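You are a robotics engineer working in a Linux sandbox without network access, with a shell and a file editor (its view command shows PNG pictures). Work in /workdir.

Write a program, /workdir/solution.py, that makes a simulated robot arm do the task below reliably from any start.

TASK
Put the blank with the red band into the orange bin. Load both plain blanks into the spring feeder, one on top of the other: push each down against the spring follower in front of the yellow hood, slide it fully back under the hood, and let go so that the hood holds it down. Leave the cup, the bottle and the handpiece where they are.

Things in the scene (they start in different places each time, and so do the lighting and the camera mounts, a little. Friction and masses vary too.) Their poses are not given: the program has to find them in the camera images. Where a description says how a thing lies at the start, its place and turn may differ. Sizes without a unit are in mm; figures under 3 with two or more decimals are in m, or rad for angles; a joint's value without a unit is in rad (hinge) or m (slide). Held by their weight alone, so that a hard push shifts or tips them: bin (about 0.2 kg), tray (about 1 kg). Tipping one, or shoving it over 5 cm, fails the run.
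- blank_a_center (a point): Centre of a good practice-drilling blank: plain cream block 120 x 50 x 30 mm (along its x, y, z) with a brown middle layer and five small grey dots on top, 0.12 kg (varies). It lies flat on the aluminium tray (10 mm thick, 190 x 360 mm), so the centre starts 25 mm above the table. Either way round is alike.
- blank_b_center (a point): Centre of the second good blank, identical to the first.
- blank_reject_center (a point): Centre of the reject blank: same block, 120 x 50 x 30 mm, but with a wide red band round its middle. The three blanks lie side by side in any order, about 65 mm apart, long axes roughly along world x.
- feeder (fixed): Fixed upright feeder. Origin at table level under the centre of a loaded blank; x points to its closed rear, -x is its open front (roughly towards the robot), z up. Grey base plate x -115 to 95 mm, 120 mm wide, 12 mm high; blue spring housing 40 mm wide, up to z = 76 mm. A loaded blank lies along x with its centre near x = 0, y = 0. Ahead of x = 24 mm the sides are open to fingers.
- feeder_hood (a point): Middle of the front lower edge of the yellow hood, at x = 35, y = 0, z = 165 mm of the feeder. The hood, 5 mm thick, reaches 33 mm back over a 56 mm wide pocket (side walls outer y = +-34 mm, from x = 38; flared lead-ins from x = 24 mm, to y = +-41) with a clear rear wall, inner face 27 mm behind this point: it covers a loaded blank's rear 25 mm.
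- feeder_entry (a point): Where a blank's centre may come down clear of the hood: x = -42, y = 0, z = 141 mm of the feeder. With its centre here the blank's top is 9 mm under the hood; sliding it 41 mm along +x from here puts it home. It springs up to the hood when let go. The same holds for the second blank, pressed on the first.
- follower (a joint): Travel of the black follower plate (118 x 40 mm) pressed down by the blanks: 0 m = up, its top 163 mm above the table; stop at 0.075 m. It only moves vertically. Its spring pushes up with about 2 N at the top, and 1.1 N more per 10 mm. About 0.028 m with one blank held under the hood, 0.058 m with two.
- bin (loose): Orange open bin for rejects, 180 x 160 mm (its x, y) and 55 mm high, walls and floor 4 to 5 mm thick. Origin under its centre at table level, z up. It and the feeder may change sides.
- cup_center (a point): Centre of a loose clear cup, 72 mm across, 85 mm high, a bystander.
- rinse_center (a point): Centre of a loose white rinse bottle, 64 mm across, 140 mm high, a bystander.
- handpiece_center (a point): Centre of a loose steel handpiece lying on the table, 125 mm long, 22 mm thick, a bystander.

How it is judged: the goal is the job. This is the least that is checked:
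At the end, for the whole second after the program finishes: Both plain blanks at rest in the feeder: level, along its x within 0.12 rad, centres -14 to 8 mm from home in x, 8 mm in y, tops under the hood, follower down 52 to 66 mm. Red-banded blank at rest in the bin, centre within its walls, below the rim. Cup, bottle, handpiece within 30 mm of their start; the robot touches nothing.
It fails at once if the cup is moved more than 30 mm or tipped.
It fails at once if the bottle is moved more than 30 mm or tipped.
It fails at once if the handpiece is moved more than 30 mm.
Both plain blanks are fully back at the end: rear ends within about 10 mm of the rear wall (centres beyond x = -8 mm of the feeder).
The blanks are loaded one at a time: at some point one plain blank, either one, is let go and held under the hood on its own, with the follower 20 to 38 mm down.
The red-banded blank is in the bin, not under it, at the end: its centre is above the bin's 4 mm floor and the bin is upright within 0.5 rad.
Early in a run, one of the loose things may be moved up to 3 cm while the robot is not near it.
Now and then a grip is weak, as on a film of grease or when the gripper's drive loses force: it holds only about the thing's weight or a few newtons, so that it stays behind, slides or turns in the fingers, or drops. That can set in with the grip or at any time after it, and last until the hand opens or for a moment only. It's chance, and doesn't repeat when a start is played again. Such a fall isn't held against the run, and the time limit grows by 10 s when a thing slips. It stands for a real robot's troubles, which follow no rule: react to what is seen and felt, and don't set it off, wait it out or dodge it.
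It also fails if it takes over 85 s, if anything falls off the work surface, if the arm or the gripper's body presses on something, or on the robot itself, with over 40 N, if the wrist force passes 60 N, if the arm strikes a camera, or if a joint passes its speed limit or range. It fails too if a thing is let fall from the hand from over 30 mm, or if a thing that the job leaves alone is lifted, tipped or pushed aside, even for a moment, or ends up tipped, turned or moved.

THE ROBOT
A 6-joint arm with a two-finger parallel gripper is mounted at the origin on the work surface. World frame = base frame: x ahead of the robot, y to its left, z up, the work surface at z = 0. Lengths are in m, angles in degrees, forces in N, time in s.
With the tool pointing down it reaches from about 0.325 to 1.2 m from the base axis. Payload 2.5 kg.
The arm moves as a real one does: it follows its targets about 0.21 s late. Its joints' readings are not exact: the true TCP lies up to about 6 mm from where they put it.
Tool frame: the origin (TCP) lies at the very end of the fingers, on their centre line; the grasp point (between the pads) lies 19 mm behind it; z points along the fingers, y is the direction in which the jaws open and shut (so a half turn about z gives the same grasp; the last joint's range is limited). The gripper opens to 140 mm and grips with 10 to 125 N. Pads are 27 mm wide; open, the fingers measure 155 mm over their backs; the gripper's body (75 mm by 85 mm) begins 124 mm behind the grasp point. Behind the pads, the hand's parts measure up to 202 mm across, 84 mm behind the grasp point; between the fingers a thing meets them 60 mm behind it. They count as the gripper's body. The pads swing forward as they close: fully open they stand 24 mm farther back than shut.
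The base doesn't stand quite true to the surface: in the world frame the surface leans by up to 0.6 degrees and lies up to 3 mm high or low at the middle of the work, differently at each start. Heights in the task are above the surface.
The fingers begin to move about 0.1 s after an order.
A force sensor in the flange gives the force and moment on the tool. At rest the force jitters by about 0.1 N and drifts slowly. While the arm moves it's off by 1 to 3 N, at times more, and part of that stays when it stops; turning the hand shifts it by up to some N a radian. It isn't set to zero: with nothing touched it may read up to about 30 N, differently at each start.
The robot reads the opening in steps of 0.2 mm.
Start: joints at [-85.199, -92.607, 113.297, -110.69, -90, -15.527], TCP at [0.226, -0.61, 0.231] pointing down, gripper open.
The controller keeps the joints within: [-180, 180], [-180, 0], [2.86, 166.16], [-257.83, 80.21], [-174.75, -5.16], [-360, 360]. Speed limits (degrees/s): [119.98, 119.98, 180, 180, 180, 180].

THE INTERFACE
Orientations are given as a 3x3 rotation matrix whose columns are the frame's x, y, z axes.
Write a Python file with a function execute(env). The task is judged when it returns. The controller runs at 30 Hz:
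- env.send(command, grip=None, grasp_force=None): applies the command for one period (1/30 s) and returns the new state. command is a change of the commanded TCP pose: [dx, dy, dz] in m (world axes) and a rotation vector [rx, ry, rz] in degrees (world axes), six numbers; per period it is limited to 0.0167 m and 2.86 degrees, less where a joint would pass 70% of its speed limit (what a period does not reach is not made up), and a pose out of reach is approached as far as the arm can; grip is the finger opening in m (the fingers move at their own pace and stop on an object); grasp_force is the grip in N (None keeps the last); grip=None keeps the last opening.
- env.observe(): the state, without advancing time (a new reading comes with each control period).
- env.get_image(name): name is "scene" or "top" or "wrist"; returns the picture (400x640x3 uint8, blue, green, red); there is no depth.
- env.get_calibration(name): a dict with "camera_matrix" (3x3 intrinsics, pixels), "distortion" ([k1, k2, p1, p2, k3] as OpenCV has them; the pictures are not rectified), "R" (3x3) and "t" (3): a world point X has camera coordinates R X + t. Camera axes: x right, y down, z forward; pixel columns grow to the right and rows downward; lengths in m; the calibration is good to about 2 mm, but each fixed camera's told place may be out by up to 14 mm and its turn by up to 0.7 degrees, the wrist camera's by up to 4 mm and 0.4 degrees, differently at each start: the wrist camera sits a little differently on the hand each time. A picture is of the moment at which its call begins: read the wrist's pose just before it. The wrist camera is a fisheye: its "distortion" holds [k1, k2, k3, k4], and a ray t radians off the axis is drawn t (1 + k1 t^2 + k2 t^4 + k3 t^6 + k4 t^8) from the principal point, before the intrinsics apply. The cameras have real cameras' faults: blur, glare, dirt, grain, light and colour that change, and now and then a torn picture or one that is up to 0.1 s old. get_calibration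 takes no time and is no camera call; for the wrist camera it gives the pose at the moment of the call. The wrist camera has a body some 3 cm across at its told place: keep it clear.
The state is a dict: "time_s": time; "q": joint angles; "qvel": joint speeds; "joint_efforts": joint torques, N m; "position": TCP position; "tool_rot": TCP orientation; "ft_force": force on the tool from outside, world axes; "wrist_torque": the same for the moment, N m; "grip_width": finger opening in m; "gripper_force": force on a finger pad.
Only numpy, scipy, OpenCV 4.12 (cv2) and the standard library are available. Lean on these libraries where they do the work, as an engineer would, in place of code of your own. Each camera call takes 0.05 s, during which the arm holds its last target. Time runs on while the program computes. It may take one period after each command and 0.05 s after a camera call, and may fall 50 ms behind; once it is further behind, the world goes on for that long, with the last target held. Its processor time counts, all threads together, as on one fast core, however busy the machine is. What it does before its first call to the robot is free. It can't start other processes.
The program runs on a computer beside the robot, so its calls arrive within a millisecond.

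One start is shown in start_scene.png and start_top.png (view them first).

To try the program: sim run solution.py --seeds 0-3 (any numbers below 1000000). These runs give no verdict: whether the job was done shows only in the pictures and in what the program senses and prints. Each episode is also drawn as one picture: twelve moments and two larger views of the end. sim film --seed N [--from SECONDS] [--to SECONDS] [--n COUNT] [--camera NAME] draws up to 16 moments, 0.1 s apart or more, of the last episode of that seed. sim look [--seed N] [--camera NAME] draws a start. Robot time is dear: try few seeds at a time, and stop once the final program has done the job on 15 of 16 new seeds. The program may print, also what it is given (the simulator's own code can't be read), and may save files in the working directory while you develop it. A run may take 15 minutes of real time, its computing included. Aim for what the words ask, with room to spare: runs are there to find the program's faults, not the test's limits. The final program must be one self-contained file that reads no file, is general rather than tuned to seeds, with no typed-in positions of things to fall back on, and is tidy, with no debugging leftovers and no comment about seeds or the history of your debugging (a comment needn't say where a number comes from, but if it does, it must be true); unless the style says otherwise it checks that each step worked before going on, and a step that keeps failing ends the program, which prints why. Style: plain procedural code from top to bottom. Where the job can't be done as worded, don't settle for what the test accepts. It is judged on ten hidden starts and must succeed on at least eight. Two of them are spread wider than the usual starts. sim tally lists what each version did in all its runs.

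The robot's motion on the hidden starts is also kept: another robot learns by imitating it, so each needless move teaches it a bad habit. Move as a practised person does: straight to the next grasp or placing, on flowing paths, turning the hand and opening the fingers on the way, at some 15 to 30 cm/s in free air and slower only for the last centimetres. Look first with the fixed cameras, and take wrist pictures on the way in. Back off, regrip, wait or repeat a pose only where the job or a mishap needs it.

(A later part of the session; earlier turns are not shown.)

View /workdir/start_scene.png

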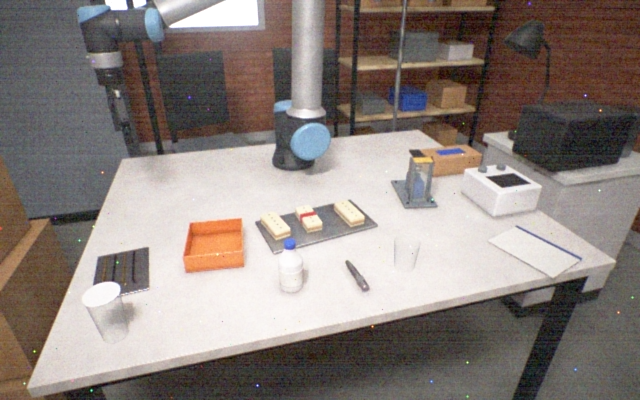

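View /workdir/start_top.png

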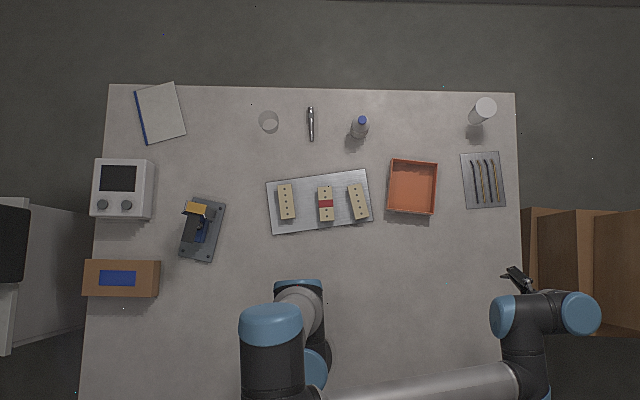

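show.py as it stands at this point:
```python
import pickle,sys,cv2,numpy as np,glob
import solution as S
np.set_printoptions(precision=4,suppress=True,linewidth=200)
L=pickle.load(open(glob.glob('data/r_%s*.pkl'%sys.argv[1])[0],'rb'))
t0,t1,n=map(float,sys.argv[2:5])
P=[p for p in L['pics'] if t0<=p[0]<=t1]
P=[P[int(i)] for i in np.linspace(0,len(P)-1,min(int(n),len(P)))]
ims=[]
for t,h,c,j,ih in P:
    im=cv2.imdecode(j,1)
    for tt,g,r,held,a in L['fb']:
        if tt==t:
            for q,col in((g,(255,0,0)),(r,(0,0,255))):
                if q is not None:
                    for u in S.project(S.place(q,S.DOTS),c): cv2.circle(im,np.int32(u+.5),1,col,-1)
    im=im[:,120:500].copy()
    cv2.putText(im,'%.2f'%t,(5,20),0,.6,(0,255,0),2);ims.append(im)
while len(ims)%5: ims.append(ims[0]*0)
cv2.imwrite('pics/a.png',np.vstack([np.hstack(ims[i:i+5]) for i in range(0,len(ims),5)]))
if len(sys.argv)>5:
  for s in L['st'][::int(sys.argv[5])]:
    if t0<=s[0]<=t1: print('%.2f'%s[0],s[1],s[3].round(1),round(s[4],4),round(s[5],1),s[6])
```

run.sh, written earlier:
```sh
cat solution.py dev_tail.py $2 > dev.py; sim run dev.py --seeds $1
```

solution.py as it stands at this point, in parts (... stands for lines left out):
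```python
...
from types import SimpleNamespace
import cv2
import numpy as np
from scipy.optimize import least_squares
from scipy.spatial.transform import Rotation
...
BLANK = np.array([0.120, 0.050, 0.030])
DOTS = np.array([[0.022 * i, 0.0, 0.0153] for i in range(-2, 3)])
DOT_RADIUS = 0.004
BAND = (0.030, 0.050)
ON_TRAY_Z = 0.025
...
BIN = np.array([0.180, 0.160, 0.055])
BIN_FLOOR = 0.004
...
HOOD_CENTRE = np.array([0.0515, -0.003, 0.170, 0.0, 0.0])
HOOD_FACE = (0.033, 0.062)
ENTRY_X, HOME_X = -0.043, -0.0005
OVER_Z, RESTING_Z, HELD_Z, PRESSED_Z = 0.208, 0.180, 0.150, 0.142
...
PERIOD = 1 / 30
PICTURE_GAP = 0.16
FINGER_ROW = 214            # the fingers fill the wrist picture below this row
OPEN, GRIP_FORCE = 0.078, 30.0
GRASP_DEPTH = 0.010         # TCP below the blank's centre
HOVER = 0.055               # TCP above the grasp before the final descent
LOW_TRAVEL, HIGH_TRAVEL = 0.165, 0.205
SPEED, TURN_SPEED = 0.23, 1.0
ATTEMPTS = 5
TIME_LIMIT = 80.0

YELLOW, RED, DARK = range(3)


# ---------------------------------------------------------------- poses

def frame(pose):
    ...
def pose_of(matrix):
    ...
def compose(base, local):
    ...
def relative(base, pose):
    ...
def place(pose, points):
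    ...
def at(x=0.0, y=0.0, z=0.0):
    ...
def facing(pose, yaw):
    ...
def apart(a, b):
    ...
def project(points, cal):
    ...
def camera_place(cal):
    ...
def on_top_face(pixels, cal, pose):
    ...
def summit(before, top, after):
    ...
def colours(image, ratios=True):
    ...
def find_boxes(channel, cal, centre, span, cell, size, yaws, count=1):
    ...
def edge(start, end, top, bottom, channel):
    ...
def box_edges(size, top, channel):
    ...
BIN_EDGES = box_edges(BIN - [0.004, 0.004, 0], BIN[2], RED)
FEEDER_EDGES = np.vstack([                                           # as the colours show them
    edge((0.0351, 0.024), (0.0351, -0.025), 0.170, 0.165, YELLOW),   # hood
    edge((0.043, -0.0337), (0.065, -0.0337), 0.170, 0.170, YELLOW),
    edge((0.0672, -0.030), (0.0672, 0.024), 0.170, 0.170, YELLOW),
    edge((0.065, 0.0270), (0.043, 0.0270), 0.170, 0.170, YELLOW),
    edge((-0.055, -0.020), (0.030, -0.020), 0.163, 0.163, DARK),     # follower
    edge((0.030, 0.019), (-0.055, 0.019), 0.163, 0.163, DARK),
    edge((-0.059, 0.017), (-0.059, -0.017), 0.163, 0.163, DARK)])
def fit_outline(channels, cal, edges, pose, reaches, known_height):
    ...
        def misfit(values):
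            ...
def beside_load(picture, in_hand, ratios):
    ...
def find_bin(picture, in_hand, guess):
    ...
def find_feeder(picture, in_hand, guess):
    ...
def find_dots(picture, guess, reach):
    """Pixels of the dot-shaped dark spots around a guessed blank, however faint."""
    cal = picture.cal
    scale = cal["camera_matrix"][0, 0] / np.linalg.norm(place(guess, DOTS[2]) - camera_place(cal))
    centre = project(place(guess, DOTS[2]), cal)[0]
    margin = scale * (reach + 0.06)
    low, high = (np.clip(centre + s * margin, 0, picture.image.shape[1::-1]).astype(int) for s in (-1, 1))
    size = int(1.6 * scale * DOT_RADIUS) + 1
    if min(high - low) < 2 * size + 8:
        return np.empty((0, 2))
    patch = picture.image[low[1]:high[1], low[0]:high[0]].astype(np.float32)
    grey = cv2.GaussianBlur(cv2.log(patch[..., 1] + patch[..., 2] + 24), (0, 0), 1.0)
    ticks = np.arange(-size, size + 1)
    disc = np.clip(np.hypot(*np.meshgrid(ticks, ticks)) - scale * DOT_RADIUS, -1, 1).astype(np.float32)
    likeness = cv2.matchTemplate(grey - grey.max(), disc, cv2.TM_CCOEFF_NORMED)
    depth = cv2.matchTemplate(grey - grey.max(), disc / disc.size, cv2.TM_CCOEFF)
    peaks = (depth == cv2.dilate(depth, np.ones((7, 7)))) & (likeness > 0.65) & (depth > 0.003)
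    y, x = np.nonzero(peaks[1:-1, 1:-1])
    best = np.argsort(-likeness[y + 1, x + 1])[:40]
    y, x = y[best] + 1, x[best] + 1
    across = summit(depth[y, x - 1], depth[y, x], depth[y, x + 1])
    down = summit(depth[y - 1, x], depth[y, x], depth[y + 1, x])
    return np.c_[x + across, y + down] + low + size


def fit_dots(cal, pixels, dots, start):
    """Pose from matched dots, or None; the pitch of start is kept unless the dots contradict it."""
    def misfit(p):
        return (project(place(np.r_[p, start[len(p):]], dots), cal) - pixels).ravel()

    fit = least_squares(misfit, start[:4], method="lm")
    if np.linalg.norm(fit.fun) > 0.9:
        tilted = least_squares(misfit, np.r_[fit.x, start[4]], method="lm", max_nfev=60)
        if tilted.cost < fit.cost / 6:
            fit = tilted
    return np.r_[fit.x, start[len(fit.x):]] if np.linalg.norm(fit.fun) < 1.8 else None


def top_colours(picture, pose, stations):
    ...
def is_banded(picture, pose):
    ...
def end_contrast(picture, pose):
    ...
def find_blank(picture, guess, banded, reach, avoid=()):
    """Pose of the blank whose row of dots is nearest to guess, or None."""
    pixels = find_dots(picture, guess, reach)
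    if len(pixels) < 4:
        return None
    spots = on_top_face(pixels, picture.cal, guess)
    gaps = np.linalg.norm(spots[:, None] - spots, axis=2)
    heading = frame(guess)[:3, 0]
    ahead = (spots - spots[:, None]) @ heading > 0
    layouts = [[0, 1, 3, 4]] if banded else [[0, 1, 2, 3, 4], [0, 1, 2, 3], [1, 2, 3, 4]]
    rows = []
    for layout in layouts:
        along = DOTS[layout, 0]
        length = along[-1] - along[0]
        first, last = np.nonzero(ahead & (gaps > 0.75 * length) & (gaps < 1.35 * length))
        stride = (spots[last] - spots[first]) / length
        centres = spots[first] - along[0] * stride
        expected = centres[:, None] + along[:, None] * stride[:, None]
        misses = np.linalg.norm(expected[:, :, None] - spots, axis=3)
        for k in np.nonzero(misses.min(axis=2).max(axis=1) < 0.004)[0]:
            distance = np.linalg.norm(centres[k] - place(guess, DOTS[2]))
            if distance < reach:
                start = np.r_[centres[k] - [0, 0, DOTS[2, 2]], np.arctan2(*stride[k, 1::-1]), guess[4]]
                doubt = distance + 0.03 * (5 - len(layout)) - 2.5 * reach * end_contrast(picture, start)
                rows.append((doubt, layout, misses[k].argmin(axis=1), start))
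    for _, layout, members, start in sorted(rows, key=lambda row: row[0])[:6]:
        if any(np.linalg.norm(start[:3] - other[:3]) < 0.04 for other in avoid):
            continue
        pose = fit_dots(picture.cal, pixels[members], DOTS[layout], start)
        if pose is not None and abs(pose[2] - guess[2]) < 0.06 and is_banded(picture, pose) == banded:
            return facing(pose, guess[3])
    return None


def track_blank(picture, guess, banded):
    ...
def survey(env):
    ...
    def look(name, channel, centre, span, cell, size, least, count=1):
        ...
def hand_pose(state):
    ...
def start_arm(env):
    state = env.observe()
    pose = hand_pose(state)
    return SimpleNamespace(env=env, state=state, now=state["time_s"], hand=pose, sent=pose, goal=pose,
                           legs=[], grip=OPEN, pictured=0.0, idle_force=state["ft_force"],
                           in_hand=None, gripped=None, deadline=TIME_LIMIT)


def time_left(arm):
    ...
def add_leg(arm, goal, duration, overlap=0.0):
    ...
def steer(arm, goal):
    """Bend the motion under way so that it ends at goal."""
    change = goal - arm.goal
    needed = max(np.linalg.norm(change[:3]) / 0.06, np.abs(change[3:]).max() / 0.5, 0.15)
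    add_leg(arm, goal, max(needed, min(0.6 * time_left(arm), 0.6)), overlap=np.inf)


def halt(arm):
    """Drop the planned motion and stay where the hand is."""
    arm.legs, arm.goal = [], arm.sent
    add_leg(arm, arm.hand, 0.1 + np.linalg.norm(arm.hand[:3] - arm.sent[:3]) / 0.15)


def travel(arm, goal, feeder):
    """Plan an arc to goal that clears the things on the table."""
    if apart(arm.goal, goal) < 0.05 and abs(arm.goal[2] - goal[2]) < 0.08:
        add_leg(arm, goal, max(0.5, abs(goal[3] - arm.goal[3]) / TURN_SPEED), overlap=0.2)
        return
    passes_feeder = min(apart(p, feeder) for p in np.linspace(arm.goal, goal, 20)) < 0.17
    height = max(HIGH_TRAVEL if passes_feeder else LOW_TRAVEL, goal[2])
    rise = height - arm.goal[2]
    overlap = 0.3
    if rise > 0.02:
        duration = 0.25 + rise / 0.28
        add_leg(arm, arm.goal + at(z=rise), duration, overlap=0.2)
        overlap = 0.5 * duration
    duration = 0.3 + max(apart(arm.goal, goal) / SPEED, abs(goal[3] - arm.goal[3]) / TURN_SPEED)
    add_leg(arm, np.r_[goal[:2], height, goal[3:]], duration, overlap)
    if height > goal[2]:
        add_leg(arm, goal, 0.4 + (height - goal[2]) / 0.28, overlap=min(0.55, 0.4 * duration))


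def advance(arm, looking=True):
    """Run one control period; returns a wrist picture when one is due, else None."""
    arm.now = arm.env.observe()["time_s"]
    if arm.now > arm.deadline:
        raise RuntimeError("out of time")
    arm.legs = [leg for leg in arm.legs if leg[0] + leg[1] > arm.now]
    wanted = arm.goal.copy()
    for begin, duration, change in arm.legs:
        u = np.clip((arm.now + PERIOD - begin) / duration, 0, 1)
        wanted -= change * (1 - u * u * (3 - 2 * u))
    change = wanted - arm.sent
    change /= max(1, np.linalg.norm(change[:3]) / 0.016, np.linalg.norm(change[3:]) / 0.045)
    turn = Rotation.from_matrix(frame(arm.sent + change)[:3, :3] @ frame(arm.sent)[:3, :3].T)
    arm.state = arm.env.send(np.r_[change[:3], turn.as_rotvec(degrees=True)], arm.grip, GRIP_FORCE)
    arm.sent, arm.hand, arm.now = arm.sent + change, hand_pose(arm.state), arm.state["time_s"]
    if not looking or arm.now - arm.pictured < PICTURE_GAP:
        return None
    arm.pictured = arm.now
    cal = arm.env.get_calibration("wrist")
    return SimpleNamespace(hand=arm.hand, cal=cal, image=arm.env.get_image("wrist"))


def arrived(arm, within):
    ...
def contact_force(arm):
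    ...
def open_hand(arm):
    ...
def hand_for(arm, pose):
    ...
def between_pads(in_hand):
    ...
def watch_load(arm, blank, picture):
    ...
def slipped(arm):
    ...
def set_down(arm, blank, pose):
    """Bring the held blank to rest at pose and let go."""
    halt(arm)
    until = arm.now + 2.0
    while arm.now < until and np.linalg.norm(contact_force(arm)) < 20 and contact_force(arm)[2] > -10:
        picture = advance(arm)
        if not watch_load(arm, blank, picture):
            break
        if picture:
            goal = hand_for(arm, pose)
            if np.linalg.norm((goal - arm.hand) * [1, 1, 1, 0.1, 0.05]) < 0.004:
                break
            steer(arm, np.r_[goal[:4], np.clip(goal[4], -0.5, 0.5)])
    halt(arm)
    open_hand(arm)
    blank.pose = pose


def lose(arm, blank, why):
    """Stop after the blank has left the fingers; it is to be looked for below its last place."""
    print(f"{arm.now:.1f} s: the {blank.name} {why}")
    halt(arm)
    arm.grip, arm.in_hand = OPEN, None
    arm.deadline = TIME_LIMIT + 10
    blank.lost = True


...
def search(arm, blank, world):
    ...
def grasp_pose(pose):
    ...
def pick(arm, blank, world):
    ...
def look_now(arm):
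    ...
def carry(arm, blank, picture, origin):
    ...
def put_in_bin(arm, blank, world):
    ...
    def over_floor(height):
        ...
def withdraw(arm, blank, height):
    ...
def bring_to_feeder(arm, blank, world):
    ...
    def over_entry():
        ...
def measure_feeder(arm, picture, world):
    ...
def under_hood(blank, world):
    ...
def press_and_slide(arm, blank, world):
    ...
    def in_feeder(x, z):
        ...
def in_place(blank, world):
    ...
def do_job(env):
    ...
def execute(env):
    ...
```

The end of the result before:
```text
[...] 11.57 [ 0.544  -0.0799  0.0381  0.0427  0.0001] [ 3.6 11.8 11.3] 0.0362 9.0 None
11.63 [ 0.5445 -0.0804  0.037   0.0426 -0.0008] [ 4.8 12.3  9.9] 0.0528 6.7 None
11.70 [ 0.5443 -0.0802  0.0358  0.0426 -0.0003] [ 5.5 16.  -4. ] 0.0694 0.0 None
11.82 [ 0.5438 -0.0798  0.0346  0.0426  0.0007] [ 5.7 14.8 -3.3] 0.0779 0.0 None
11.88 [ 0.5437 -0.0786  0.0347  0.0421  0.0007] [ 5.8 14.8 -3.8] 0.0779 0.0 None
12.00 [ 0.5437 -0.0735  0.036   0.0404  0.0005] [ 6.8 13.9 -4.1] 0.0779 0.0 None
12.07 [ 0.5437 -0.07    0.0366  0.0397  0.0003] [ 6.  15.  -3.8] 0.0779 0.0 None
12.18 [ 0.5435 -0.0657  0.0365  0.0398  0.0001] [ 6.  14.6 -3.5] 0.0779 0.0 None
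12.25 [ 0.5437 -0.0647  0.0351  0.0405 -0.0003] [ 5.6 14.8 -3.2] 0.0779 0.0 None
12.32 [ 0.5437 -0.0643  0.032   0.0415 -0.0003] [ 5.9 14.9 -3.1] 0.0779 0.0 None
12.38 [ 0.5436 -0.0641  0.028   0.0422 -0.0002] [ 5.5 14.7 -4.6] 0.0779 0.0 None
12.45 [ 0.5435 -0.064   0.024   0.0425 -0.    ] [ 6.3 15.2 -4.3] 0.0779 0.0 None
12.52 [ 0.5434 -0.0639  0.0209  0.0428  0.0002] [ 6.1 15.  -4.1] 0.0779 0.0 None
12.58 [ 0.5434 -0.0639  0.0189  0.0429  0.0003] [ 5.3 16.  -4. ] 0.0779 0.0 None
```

```bash
cd /workdir; python3 show.py 16922 18.3 20.6 10; cat > t7.py <<'E'
import pickle,sys,cv2,numpy as np,glob,time
import solution as S
from types import SimpleNamespace as NS
np.set_printoptions(precision=2,suppress=True,linewidth=200)
L=pickle.load(open(glob.glob('data/r_16922*')[0],'rb'));P={p[0]:p for p in L['pics']}
for t,g,r,held,a in L['fb']:
    if r is None:
        _,h,c,j,ih=P[t];pic=NS(hand=h,cal=c,image=cv2.imdecode(j,1))
        px=S.find_dots(pic,g,.04);e=S.project(S.place(g,S.DOTS),c)
        d=px[None]-e[:,None];k=np.linalg.norm(d,axis=2).argmin(1)
        print(round(t,2),len(px),d[range(5),k].ravel())
E
python3 t7.py
```

View /workdir/pics/a.png

```text
4.31 4 [  0.27  -1.33   1.59  34.91  -1.16 -42.97  -0.13  -0.64  -0.18  -0.55]
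4.39 4 [  0.34  -1.43   1.67  34.8   -1.08 -43.09  -0.04  -0.77  -0.09  -0.69]
4.47 4 [  0.37  -1.5    1.69  34.72  -1.02 -43.17   0.01  -0.85  -0.04  -0.79]
9.97 6 [ -3.15 -47.06  -1.04 -23.86   0.84   0.05   0.9    0.1    0.97   0.11]
11.43 7 [-0.31 -1.14  1.   35.09 -0.38 -0.9  -0.42 -0.85 -0.31 -0.9 ]
11.51 6 [-0.03 -1.67  1.29 34.55 -0.17 -1.24 -0.28 -1.19 -0.31 -1.22]
11.59 7 [ 0.03 -1.79  1.35 34.42 -0.11 -1.37 -0.23 -1.33 -0.26 -1.35]
18.89 4 [-0.61 -2.24 -0.49 -1.91  0.7  37.56 -0.84 -1.6  -0.88 -1.62]
18.98 4 [-0.67 -2.27 -0.56 -2.03  0.62 37.42 -0.92 -1.79 -0.95 -1.77]
19.06 4 [-0.69 -2.37 -0.65 -2.09  0.53 37.36 -0.96 -1.88 -1.   -1.87]
19.24 4 [-0.3  -1.86 -0.22 -1.55  0.98 37.96 -0.54 -1.13 -0.58 -1.09]
19.43 4 [-0.16 -1.81 -0.19 -1.71  1.01 37.8  -0.55 -1.14 -0.61 -1.09]
19.61 5 [-0.12 -1.82 -0.23 -1.59  0.96 37.92 -0.56 -1.14 -0.59 -1.1 ]
19.79 6 [-0.3  -1.94 -0.27 -1.59  0.92 37.92 -0.54 -1.16 -0.58 -1.1 ]
19.98 6 [-0.19 -1.99 -0.33 -1.62  0.87 37.89 -0.57 -1.16 -0.61 -1.14]
20.16 7 [-0.22 -1.59 -0.2  -1.61  1.   37.9  -0.57 -1.18 -0.62 -1.13]
```

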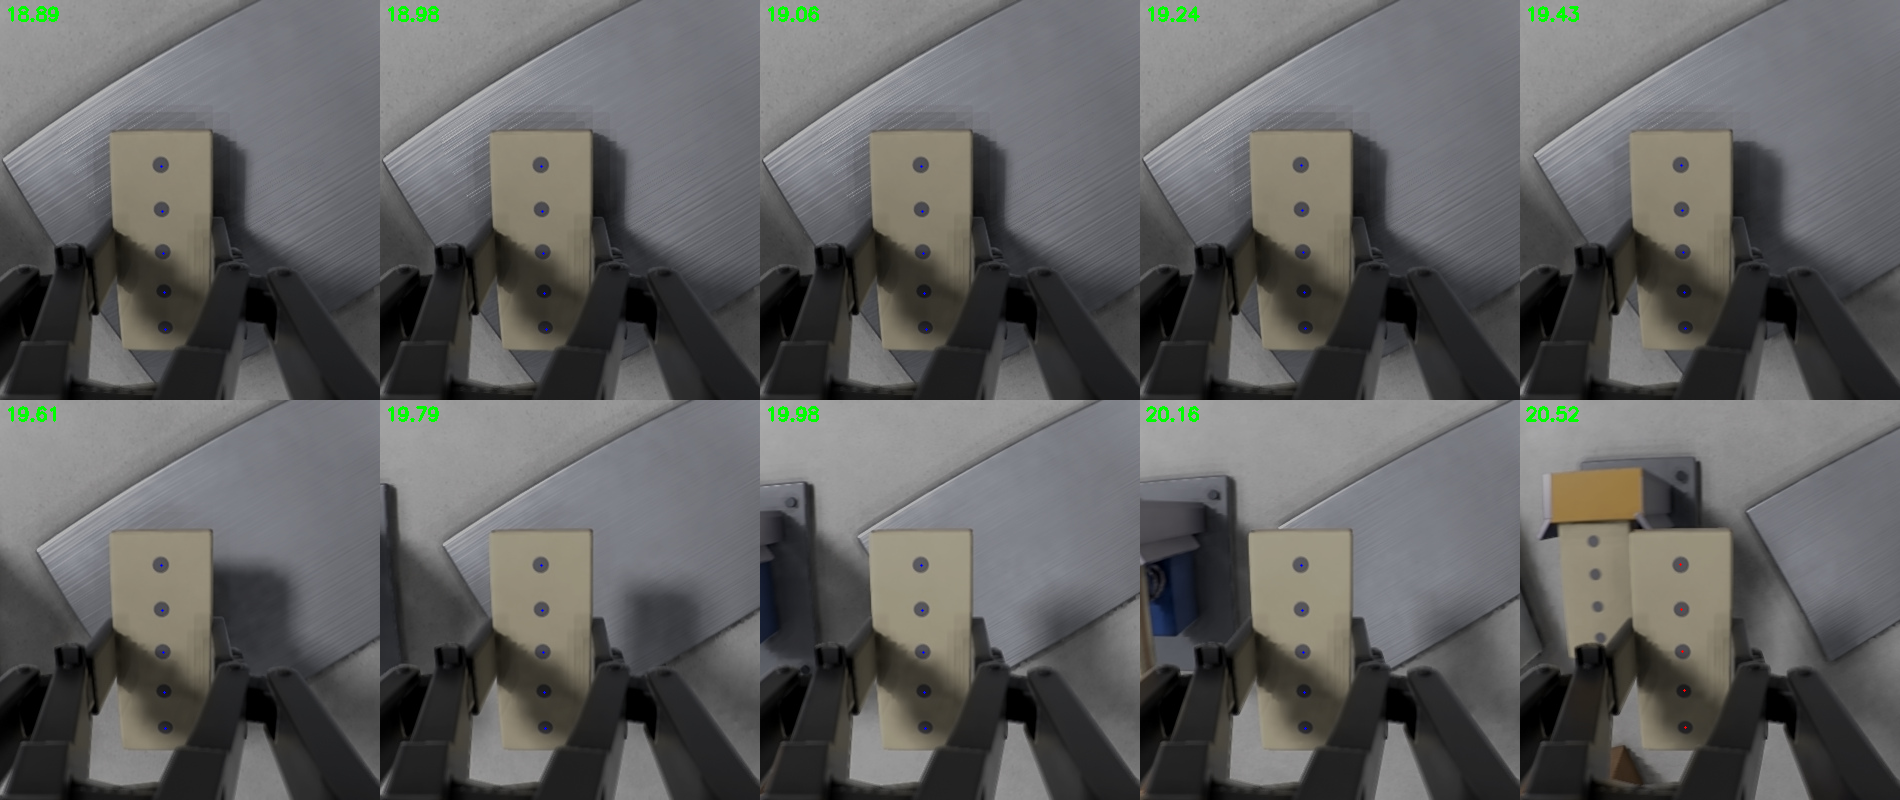

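```bash
cd /workdir; python3 - <<'E'
exec(open('ed.py').read())
rep("likeness > 0.65","likeness > 0.5")
rep("    layouts = [[0, 1, 3, 4]] if banded else [[0, 1, 2, 3, 4], [0, 1, 2, 3], [1, 2, 3, 4]]\n    rows = []\n    for layout in layouts:",
"    full = [0, 1, 3, 4] if banded else [0, 1, 2, 3, 4]\n    rows = []\n    for hidden in [None] + (full if reach < 0.05 or not banded else []):\n        layout = [dot for dot in full if dot != hidden]")
rep("0.03 * (5 - len(layout))","0.03 * (hidden is not None)")
rep("    if len(pixels) < 4:","    if len(pixels) < 3:")
rep("if np.linalg.norm(fit.fun) > 0.9:","if np.linalg.norm(fit.fun) > 0.9 and len(dots) > 3:")
between("def halt","def travel",'''def halt(arm):
    """Drop the planned motion and stay where the hand is, without turning back downwards."""
    arm.legs, arm.goal = [], arm.sent
    goal = arm.hand + at(z=max(0.0, arm.sent[2] - arm.hand[2]))
    add_leg(arm, goal, 0.1 + np.linalg.norm(goal[:3] - arm.sent[:3]) / 0.15)


''')
rep("""    halt(arm)
    until = arm.now + 2.0
""","""    halt(arm)
    until = arm.now + (2.0 if np.linalg.norm((blank.pose - pose) * [1, 1, 1, 0, 0.05]) > 0.01 else 0.0)
""")
save()
E
python3 t4.py
```

```text
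data/r_16745_5975.pkl [98, 95, 95] [0. 0. 0. 0. 0.] [0.   0.01 0.03 0.08 0.  ] [0.02 0.02 0.06 0.2  0.  ] 0.0053438629422869 0.01949596405029297
data/r_16717_6069.pkl [96, 95, 96] [-0.    0.   -0.01  0.    0.  ] [0.28 0.35 2.   1.51 0.  ] [0.49 0.42 2.14 4.11 0.  ] 0.006145643691221873 0.017120361328125
data/r_16788_5915.pkl [27, 25, 25] [0. 0. 0. 0. 0.] [0.01 0.01 0.04 0.11 0.  ] [0.01 0.04 0.05 0.14 0.  ] 0.003790564007229275 0.009308576583862305
16501 9.78 False [ 583.51 -189.45  165.44  288.33    0.02] [497.65 -26.63  25.   523.6    0.  ] [504.24 -46.98  31.59 502.21   0.  ] None 22
data/r_16501_5939.pkl [100, 99, 99] [-0.01  0.    0.01  0.04  0.  ] [0.14 0.08 0.41 1.73 0.  ] [0.35 0.21 0.83 4.46 0.  ] 0.0050791120529174805 0.02841925621032715
data/r_16877_6064.pkl [89, 84, 84] [0. 0. 0. 0. 0.] [0.01 0.   0.03 0.08 0.  ] [0.01 0.04 0.07 0.23 0.  ] 0.005074313517366902 0.0194699764251709
16740 19.44 False [ 496.65  141.51  191.12 -146.32   -1.13] [486.41  95.08  26.18 -97.75   0.  ] [485.06  86.94  20.15 -84.52   0.  ] [505.52  84.85  12.93 -72.23   0.  ] 40
data/r_16740_6001.pkl [97, 93, 93] [0. 0. 0. 0. 0.] [0.01 0.01 0.07 0.3  0.  ] [20.46  2.08  7.23 12.3   0.  ] 0.0050177697053889634 0.0198671817779541
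data/r_16950_5630.pkl [93, 87, 87] [0. 0. 0. 0. 0.] [0.01 0.   0.03 0.06 0.  ] [0.01 0.02 0.04 0.14 0.  ] 0.004821041578887611 0.017473220825195312
data/r_16471_6123.pkl [102, 102, 102] [ 0. -0.  0.  0.  0.] [0.13 0.05 0.29 0.9  0.  ] [0.69 0.15 1.52 3.26 0.  ] 0.005521416664123535 0.01699542999267578
data/r_16530_5871.pkl [97, 92, 95] [0. 0. 0. 0. 0.] [0.01 0.01 0.04 0.09 0.  ] [0.02 0.02 0.05 0.17 0.  ] 0.005405779966374033 0.0186464786529541
data/r_16881_5993.pkl [95, 92, 93] [0. 0. 0. 0. 0.] [0.01 0.01 0.03 0.1  0.  ] [0.02 0.04 0.08 0.28 0.  ] 0.004765588358828896 0.016869783401489258
data/r_16471_6077.pkl [97, 97, 97] [0. 0. 0. 0. 0.] [0.   0.   0.03 0.1  0.  ] [0.01 0.01 0.06 0.12 0.  ] 0.0047631288312145114 0.014028549194335938
data/r_16544_5992.pkl [96, 90, 90] [ 0.    0.    0.   -0.04  0.  ] [0.09 0.05 0.28 0.71 0.  ] [0.17 0.09 0.41 0.98 0.  ] 0.004188857972621918 0.016176462173461914
data/r_16649_6228.pkl [94, 88, 89] [ 0.   -0.    0.    0.03  0.  ] [0.07 0.05 0.21 0.48 0.  ] [0.19 0.2  0.39 1.87 0.  ] 0.005111397580897554 0.02068185806274414
data/r_16788_6109.pkl [90, 82, 82] [0. 0. 0. 0. 0.] [0.01 0.   0.04 0.11 0.  ] [0.02 0.03 0.07 0.36 0.  ] 0.005386633343166775 0.019086837768554688
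data/r_16484_6034.pkl [96, 95, 96] [0. 0. 0. 0. 0.] [0.01 0.01 0.05 0.05 0.  ] [0.02 0.05 0.08 0.25 0.  ] 0.004906962315241496 0.017974138259887695
data/r_16922_5747.pkl [93, 77, 93] [0. 0. 0. 0. 0.] [0.12 0.32 0.95 1.09 0.  ] [0.22 0.36 1.21 2.66 0.  ] 0.007120988702261319 0.015125036239624023
data/r_16559_6126.pkl [102, 101, 101] [0. 0. 0. 0. 0.] [0.01 0.   0.03 0.14 0.  ] [0.02 0.03 0.06 0.26 0.  ] 0.004826662587184532 0.020497798919677734
```

```bash
cd /workdir; python3 - <<'E'
exec(open('ed.py').read())
rep(", gripped=None, deadline=TIME_LIMIT)",", gripped=None)")
rep("arm.now > arm.deadline","arm.now > TIME_LIMIT")
rep("    arm.deadline = TIME_LIMIT + 10\n","")
rep("TIME_LIMIT = 80.0","TIME_LIMIT = 83.0")
save()
E
cat > inj.py <<'E'

_ex2=execute
class _Env:
    def __init__(s,env,which,phase,kind,par):
        s.e=env;s.which,s.phase,s.kind,s.par=which,phase,kind,par;s.n=0;s.was=False;s.t0=None;s.done=False;s.p0=None
    def __getattr__(s,k): return getattr(s.e,k)
    def send(s,c,grip=None,f=None):
        arm=_A['arm'];held=arm.in_hand is not None
        if held and not s.was: s.n+=1;s.p0=arm.hand.copy();s.top=False;s.low=None
        s.was=held
        if held and s.n==s.which and s.t0 is None:
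            h=arm.hand;s.top|=h[2]>.18
            if s.top and h[2]<.14 and s.low is None: s.low=h.copy()
            if (s.phase=='carry' and apart(h,s.p0)>s.par) or (s.phase=='lift' and h[2]-s.p0[2]>s.par) or (s.phase=='press' and s.top and h[2]<s.par) or (s.phase=='slide' and s.low is not None and apart(h,s.low)>s.par):
                s.t0=arm.now;print('   inject at %.2f'%arm.now)
        on=s.t0 is not None and not s.done
        if on and (grip>0.01 or (s.kind=='moment' and arm.now>s.t0+.2) or (s.kind=='drop' and arm.now>s.t0+.35)): s.done=True;on=False
        st=s.e.send(c,{'weak':.04975,'moment':.0501,'drop':.052}[s.kind] if on else grip,f)
        if s.t0 is not None and arm.now<s.t0+3 and (on or arm.now<s.t0+.6) and st['grip_width']>.045 and grip<.01: st=dict(st,gripper_force=30.)
        return st
def execute(env):
    k=round(env.get_calibration('top')['t'][2]*1e4),round(env.get_calibration('top')['t'][1]*1e4)
    m=MODES['%d_%d'%k];print('   mode',m)
    _ex2(_Env(env,*m))
E
cat > modes.py <<'E'
MODES={'16740_6001':(2,'carry','drop',.15),'16501_5939':(2,'press','weak',.165),'16544_5992':(3,'press','weak',.15),'16922_5747':(3,'slide','weak',.008),
'16717_6069':(2,'slide','weak',.022),'16788_5915':(1,'carry','drop',.12),'16471_6123':(3,'carry','moment',.05),'16471_6077':(3,'carry','drop',.2),'16881_5993':(3,'slide','weak',.022),'16649_6228':(2,'lift','drop',.07)}
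E
sh run.sh 0-9 "modes.py inj.py" | grep -v drawn
```

```text
seed 0: ran (23.06 s, 0.16 s of it while the program computed)
  peaks (forces smoothed over 0.04 s; joint_speed as a share of its limit): {'wrist_N': 10.39, 'joint_speed': 0.36}
  printed:
       mode (2, 'carry', 'drop', 0.15)
    9.4 s: the reject is in place
       inject at 14.29
    14.8 s: the first blank left the fingers
    Stopped: the first blank cannot be found lying dots up
       key 16740_6001 held misses 2 / 34
seed 1: ran (25.27 s, 0.14 s of it while the program computed)
  peaks (forces smoothed over 0.04 s; joint_speed as a share of its limit): {'wrist_N': 13.4, 'joint_speed': 0.34}
  printed:
       mode (2, 'press', 'weak', 0.165)
    8.3 s: the reject is in place
       inject at 14.86
       seated mm [  0.    0.1 152.2  -2.1  -0. ] grip [-0.1  2.9  8.6  2.5  0.4] feeder [ 0.5884  0.3538 -0.003  -0.1293  0.    ] table -0.0004 8
    16.5 s: the first blank is in place
       seated mm [ -0.2   0.1 152.    0.9  -0. ] grip [0.6 3.  8.6 0.  0.4] feeder [ 0.5884  0.3538 -0.003  -0.1293  0.    ] table -0.0004 8
    23.1 s: the second blank is in place
       key 16501_5939 held misses 0 / 65
seed 2: ran (26.32 s, 0.15 s of it while the program computed)
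  peaks (forces smoothed over 0.04 s; joint_speed as a share of its limit): {'wrist_N': 12.66, 'joint_speed': 0.34}
  printed:
       mode (3, 'press', 'weak', 0.15)
    8.1 s: the reject is in place
       seated mm [ -0.6  -0.4 149.1   3.1  -0. ] grip [ 0.1 -0.6  8.6 -1.5  0.6] feeder [ 0.564  -0.3018 -0.0051 -0.0939  0.    ] table -0.0047 8
    16.3 s: the first blank is in place
       inject at 22.51
       seated mm [ -0.8  -0.4 149.2   3.7  -0. ] grip [ 0.3 -0.6  9.8 -1.3  0.6] feeder [ 0.564  -0.3018 -0.0051 -0.0939  0.    ] table -0.0047 8
    24.1 s: the second blank is in place
       key 16544_5992 held misses 0 / 71
seed 3: ran (24.89 s, 0.14 s of it while the program computed)
  peaks (forces smoothed over 0.04 s; joint_speed as a share of its limit): {'wrist_N': 12.03, 'joint_speed': 0.32}
  printed:
       mode (3, 'slide', 'weak', 0.008)
    7.5 s: the reject is in place
       seated mm [ -0.1   0.1 149.9  -4.4  -0. ] grip [-0.   0.3  8.7  1.7  0.6] feeder [ 0.5162  0.4031 -0.0021 -0.3004  0.    ] table -0.0048 8
    15.9 s: the first blank is in place
       inject at 21.82
       seated mm [ -0.5   0.  150.    0.   -0. ] grip [0.2 0.3 8.5 1.8 0.6] feeder [ 0.5162  0.4031 -0.0021 -0.3004  0.    ] table -0.0048 8
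    22.7 s: the second blank is in place
       key 16922_5747 held misses 0 / 61
seed 4: ran (25.57 s, 0.14 s of it while the program computed)
  peaks (forces smoothed over 0.04 s; joint_speed as a share of its limit): {'wrist_N': 9.85, 'joint_speed': 0.28}
  printed:
       mode (2, 'slide', 'weak', 0.022)
    7.8 s: the reject is in place
       inject at 15.29
       seated mm [ -0.5   0.  150.    0.   -0. ] grip [ 0.3  0.4  8.2 -1.3  0.6] feeder [ 0.5049  0.2949 -0.004   0.1277  0.    ] table -0.002 8
    16.1 s: the first blank is in place
       seated mm [ -0.   -0.1 152.3   2.9  -0. ] grip [ 0.1  0.4  8.1 -0.   0.5] feeder [ 0.5049  0.2949 -0.004   0.1277  0.    ] table -0.002 8
    23.4 s: the second blank is in place
       key 16717_6069 held misses 0 / 68
seed 5: ran (14.93 s, 0.07 s of it while the program computed)
  peaks (forces smoothed over 0.04 s; joint_speed as a share of its limit): {'wrist_N': 9.17, 'joint_speed': 0.33}
  printed:
       mode (1, 'carry', 'drop', 0.12)
       inject at 6.42
    7.0 s: the reject left the fingers
    Stopped: the reject cannot be found lying dots up
       key 16788_5915 held misses 2 / 11
seed 6: ran (30.54 s, 0.17 s of it while the program computed)
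  peaks (forces smoothed over 0.04 s; joint_speed as a share of its limit): {'wrist_N': 10.98, 'joint_speed': 0.36}
  printed:
       mode (3, 'carry', 'moment', 0.05)
    8.3 s: the reject is in place
       seated mm [ -0.7  -0.6 150.4   4.2  -0. ] grip [ 0.5 -0.9  8.7 -0.5  0.6] feeder [ 0.3903 -0.2905  0.0033  0.0753  0.    ] table 0.004 8
    16.8 s: the first blank is in place
    21.1 s: the second blank left the fingers
       seated mm [ -0.8  -0.5 150.5   2.2  -0. ] grip [ 0.3 -1.   9.  -0.4  0.5] feeder [ 0.3903 -0.2905  0.0033  0.0753  0.    ] table 0.004 8
    28.3 s: the second blank is in place
       key 16471_6123 held misses 0 / 79
seed 7: ran (30.33 s, 0.17 s of it while the program computed)
  peaks (forces smoothed over 0.04 s; joint_speed as a share of its limit): {'wrist_N': 12.38, 'joint_speed': 0.38}
  printed:
       mode (3, 'carry', 'drop', 0.2)
    7.8 s: the reject is in place
       seated mm [ -0.5   0.  150.    0.   -0. ] grip [-0.5  1.3  8.4  5.6  0.3] feeder [ 0.4604  0.4251  0.0022 -0.1972  0.    ] table -0.0006 9
    16.6 s: the first blank is in place
       inject at 21.59
    22.1 s: the second blank left the fingers
    Stopped: the second blank cannot be found lying dots up
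       key 16471_6077 held misses 2 / 59
seed 8: ran (25.72 s, 0.17 s of it while the program computed)
  peaks (forces smoothed over 0.04 s; joint_speed as a share of its limit): {'wrist_N': 12.62, 'joint_speed': 0.35}
  printed:
       mode (3, 'slide', 'weak', 0.022)
    7.7 s: the reject is in place
       seated mm [ -0.6  -0.5 149.7   1.6  -0. ] grip [ 0.5  1.4  9.4 -4.9  0.6] feeder [ 0.5354 -0.336  -0.001   0.2448  0.    ] table -0.0011 8
    16.0 s: the first blank is in place
       inject at 22.75
       seated mm [ -0.8  -0.6 149.7   1.4  -0. ] grip [ 0.5  1.5  9.4 -4.1  0.6] feeder [ 0.5354 -0.336  -0.001   0.2448  0.    ] table -0.0011 8
    23.6 s: the second blank is in place
       key 16881_5993 held misses 0 / 69
seed 9: ran (31.53 s, 0.22 s of it while the program computed)
  peaks (forces smoothed over 0.04 s; joint_speed as a share of its limit): {'wrist_N': 11.46, 'joint_speed': 0.4}
  printed:
       mode (2, 'lift', 'drop', 0.07)
    8.4 s: the reject is in place
       inject at 12.03
    12.6 s: the first blank left the fingers
       seated mm [ -0.5   0.  150.   -0.   -0. ] grip [-0.3 -1.5  8.7  0.6  0.6] feeder [ 0.4803  0.2404 -0.0029 -0.1293  0.    ] table -0.0016 8
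    20.0 s: the first blank is in place
    23.2 s: the second blank slipped as it was lifted
       seated mm [ -0.5   0.  150.   -0.   -0. ] grip [ 0.  -1.5  9.7  0.9  0.5] feeder [ 0.4803  0.2404 -0.0029 -0.1293  0.    ] table -0.0016 8
    29.3 s: the second blank is in place
       key 16649_6228 held misses 2 / 77
10 run
```

```bash
cd /workdir; python3 - <<'E'
import cv2,glob,numpy as np,os
ims=[cv2.imread(max(glob.glob('pics/film_*_%d.png'%s),key=os.path.getmtime))[675:] for s in (0,5,7)]
cv2.imwrite('pics/b.png',np.vstack(ims))
E
python3 show.py 16544 22.3 23.3 5 3; python3 show.py 16471_6077 21.4 30 15
```

View /workdir/pics/b.png

View /workdir/pics/a.png

```text
22.36 [ 0.521  -0.2971  0.1643 -0.0926 -0.0005] [ -2.6  -1.1 -10.4] 0.0489 30.7 [ 0.0003 -0.0006  0.0098 -0.0013  0.0006]
22.51 [ 0.5213 -0.2973  0.1493 -0.0925 -0.001 ] [ -1.8  -1.3 -12.3] 0.0489 30.5 [ 0.0003 -0.0006  0.0098 -0.0013  0.0006]
22.66 [ 0.5213 -0.2973  0.1367 -0.0925 -0.0011] [ -1.1  -1.6 -11.5] 0.0498 30.0 [ 0.0003 -0.0006  0.0098 -0.0013  0.0006]
22.76 [ 0.5213 -0.2972  0.1317 -0.0925 -0.0011] [ -1.3  -2.1 -10.8] 0.0498 30.0 [ 0.0003 -0.0006  0.0098 -0.0013  0.0006]
22.91 [ 0.5217 -0.2972  0.1285 -0.0924 -0.001 ] [ -3.6  -1.9 -10.7] 0.0498 30.0 [ 0.0003 -0.0006  0.0098 -0.0013  0.0006]
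23.06 [ 0.5259 -0.2978  0.1278 -0.0926 -0.0011] [ -4.4  -2.7 -10.4] 0.0498 30.0 [ 0.0003 -0.0006  0.0098 -0.0013  0.0006]
23.21 [ 0.5353 -0.2988  0.1277 -0.0926 -0.0012] [ -2.1  -2.  -10.7] 0.0498 30.0 [ 0.0003 -0.0006  0.0098 -0.0013  0.0006]
```

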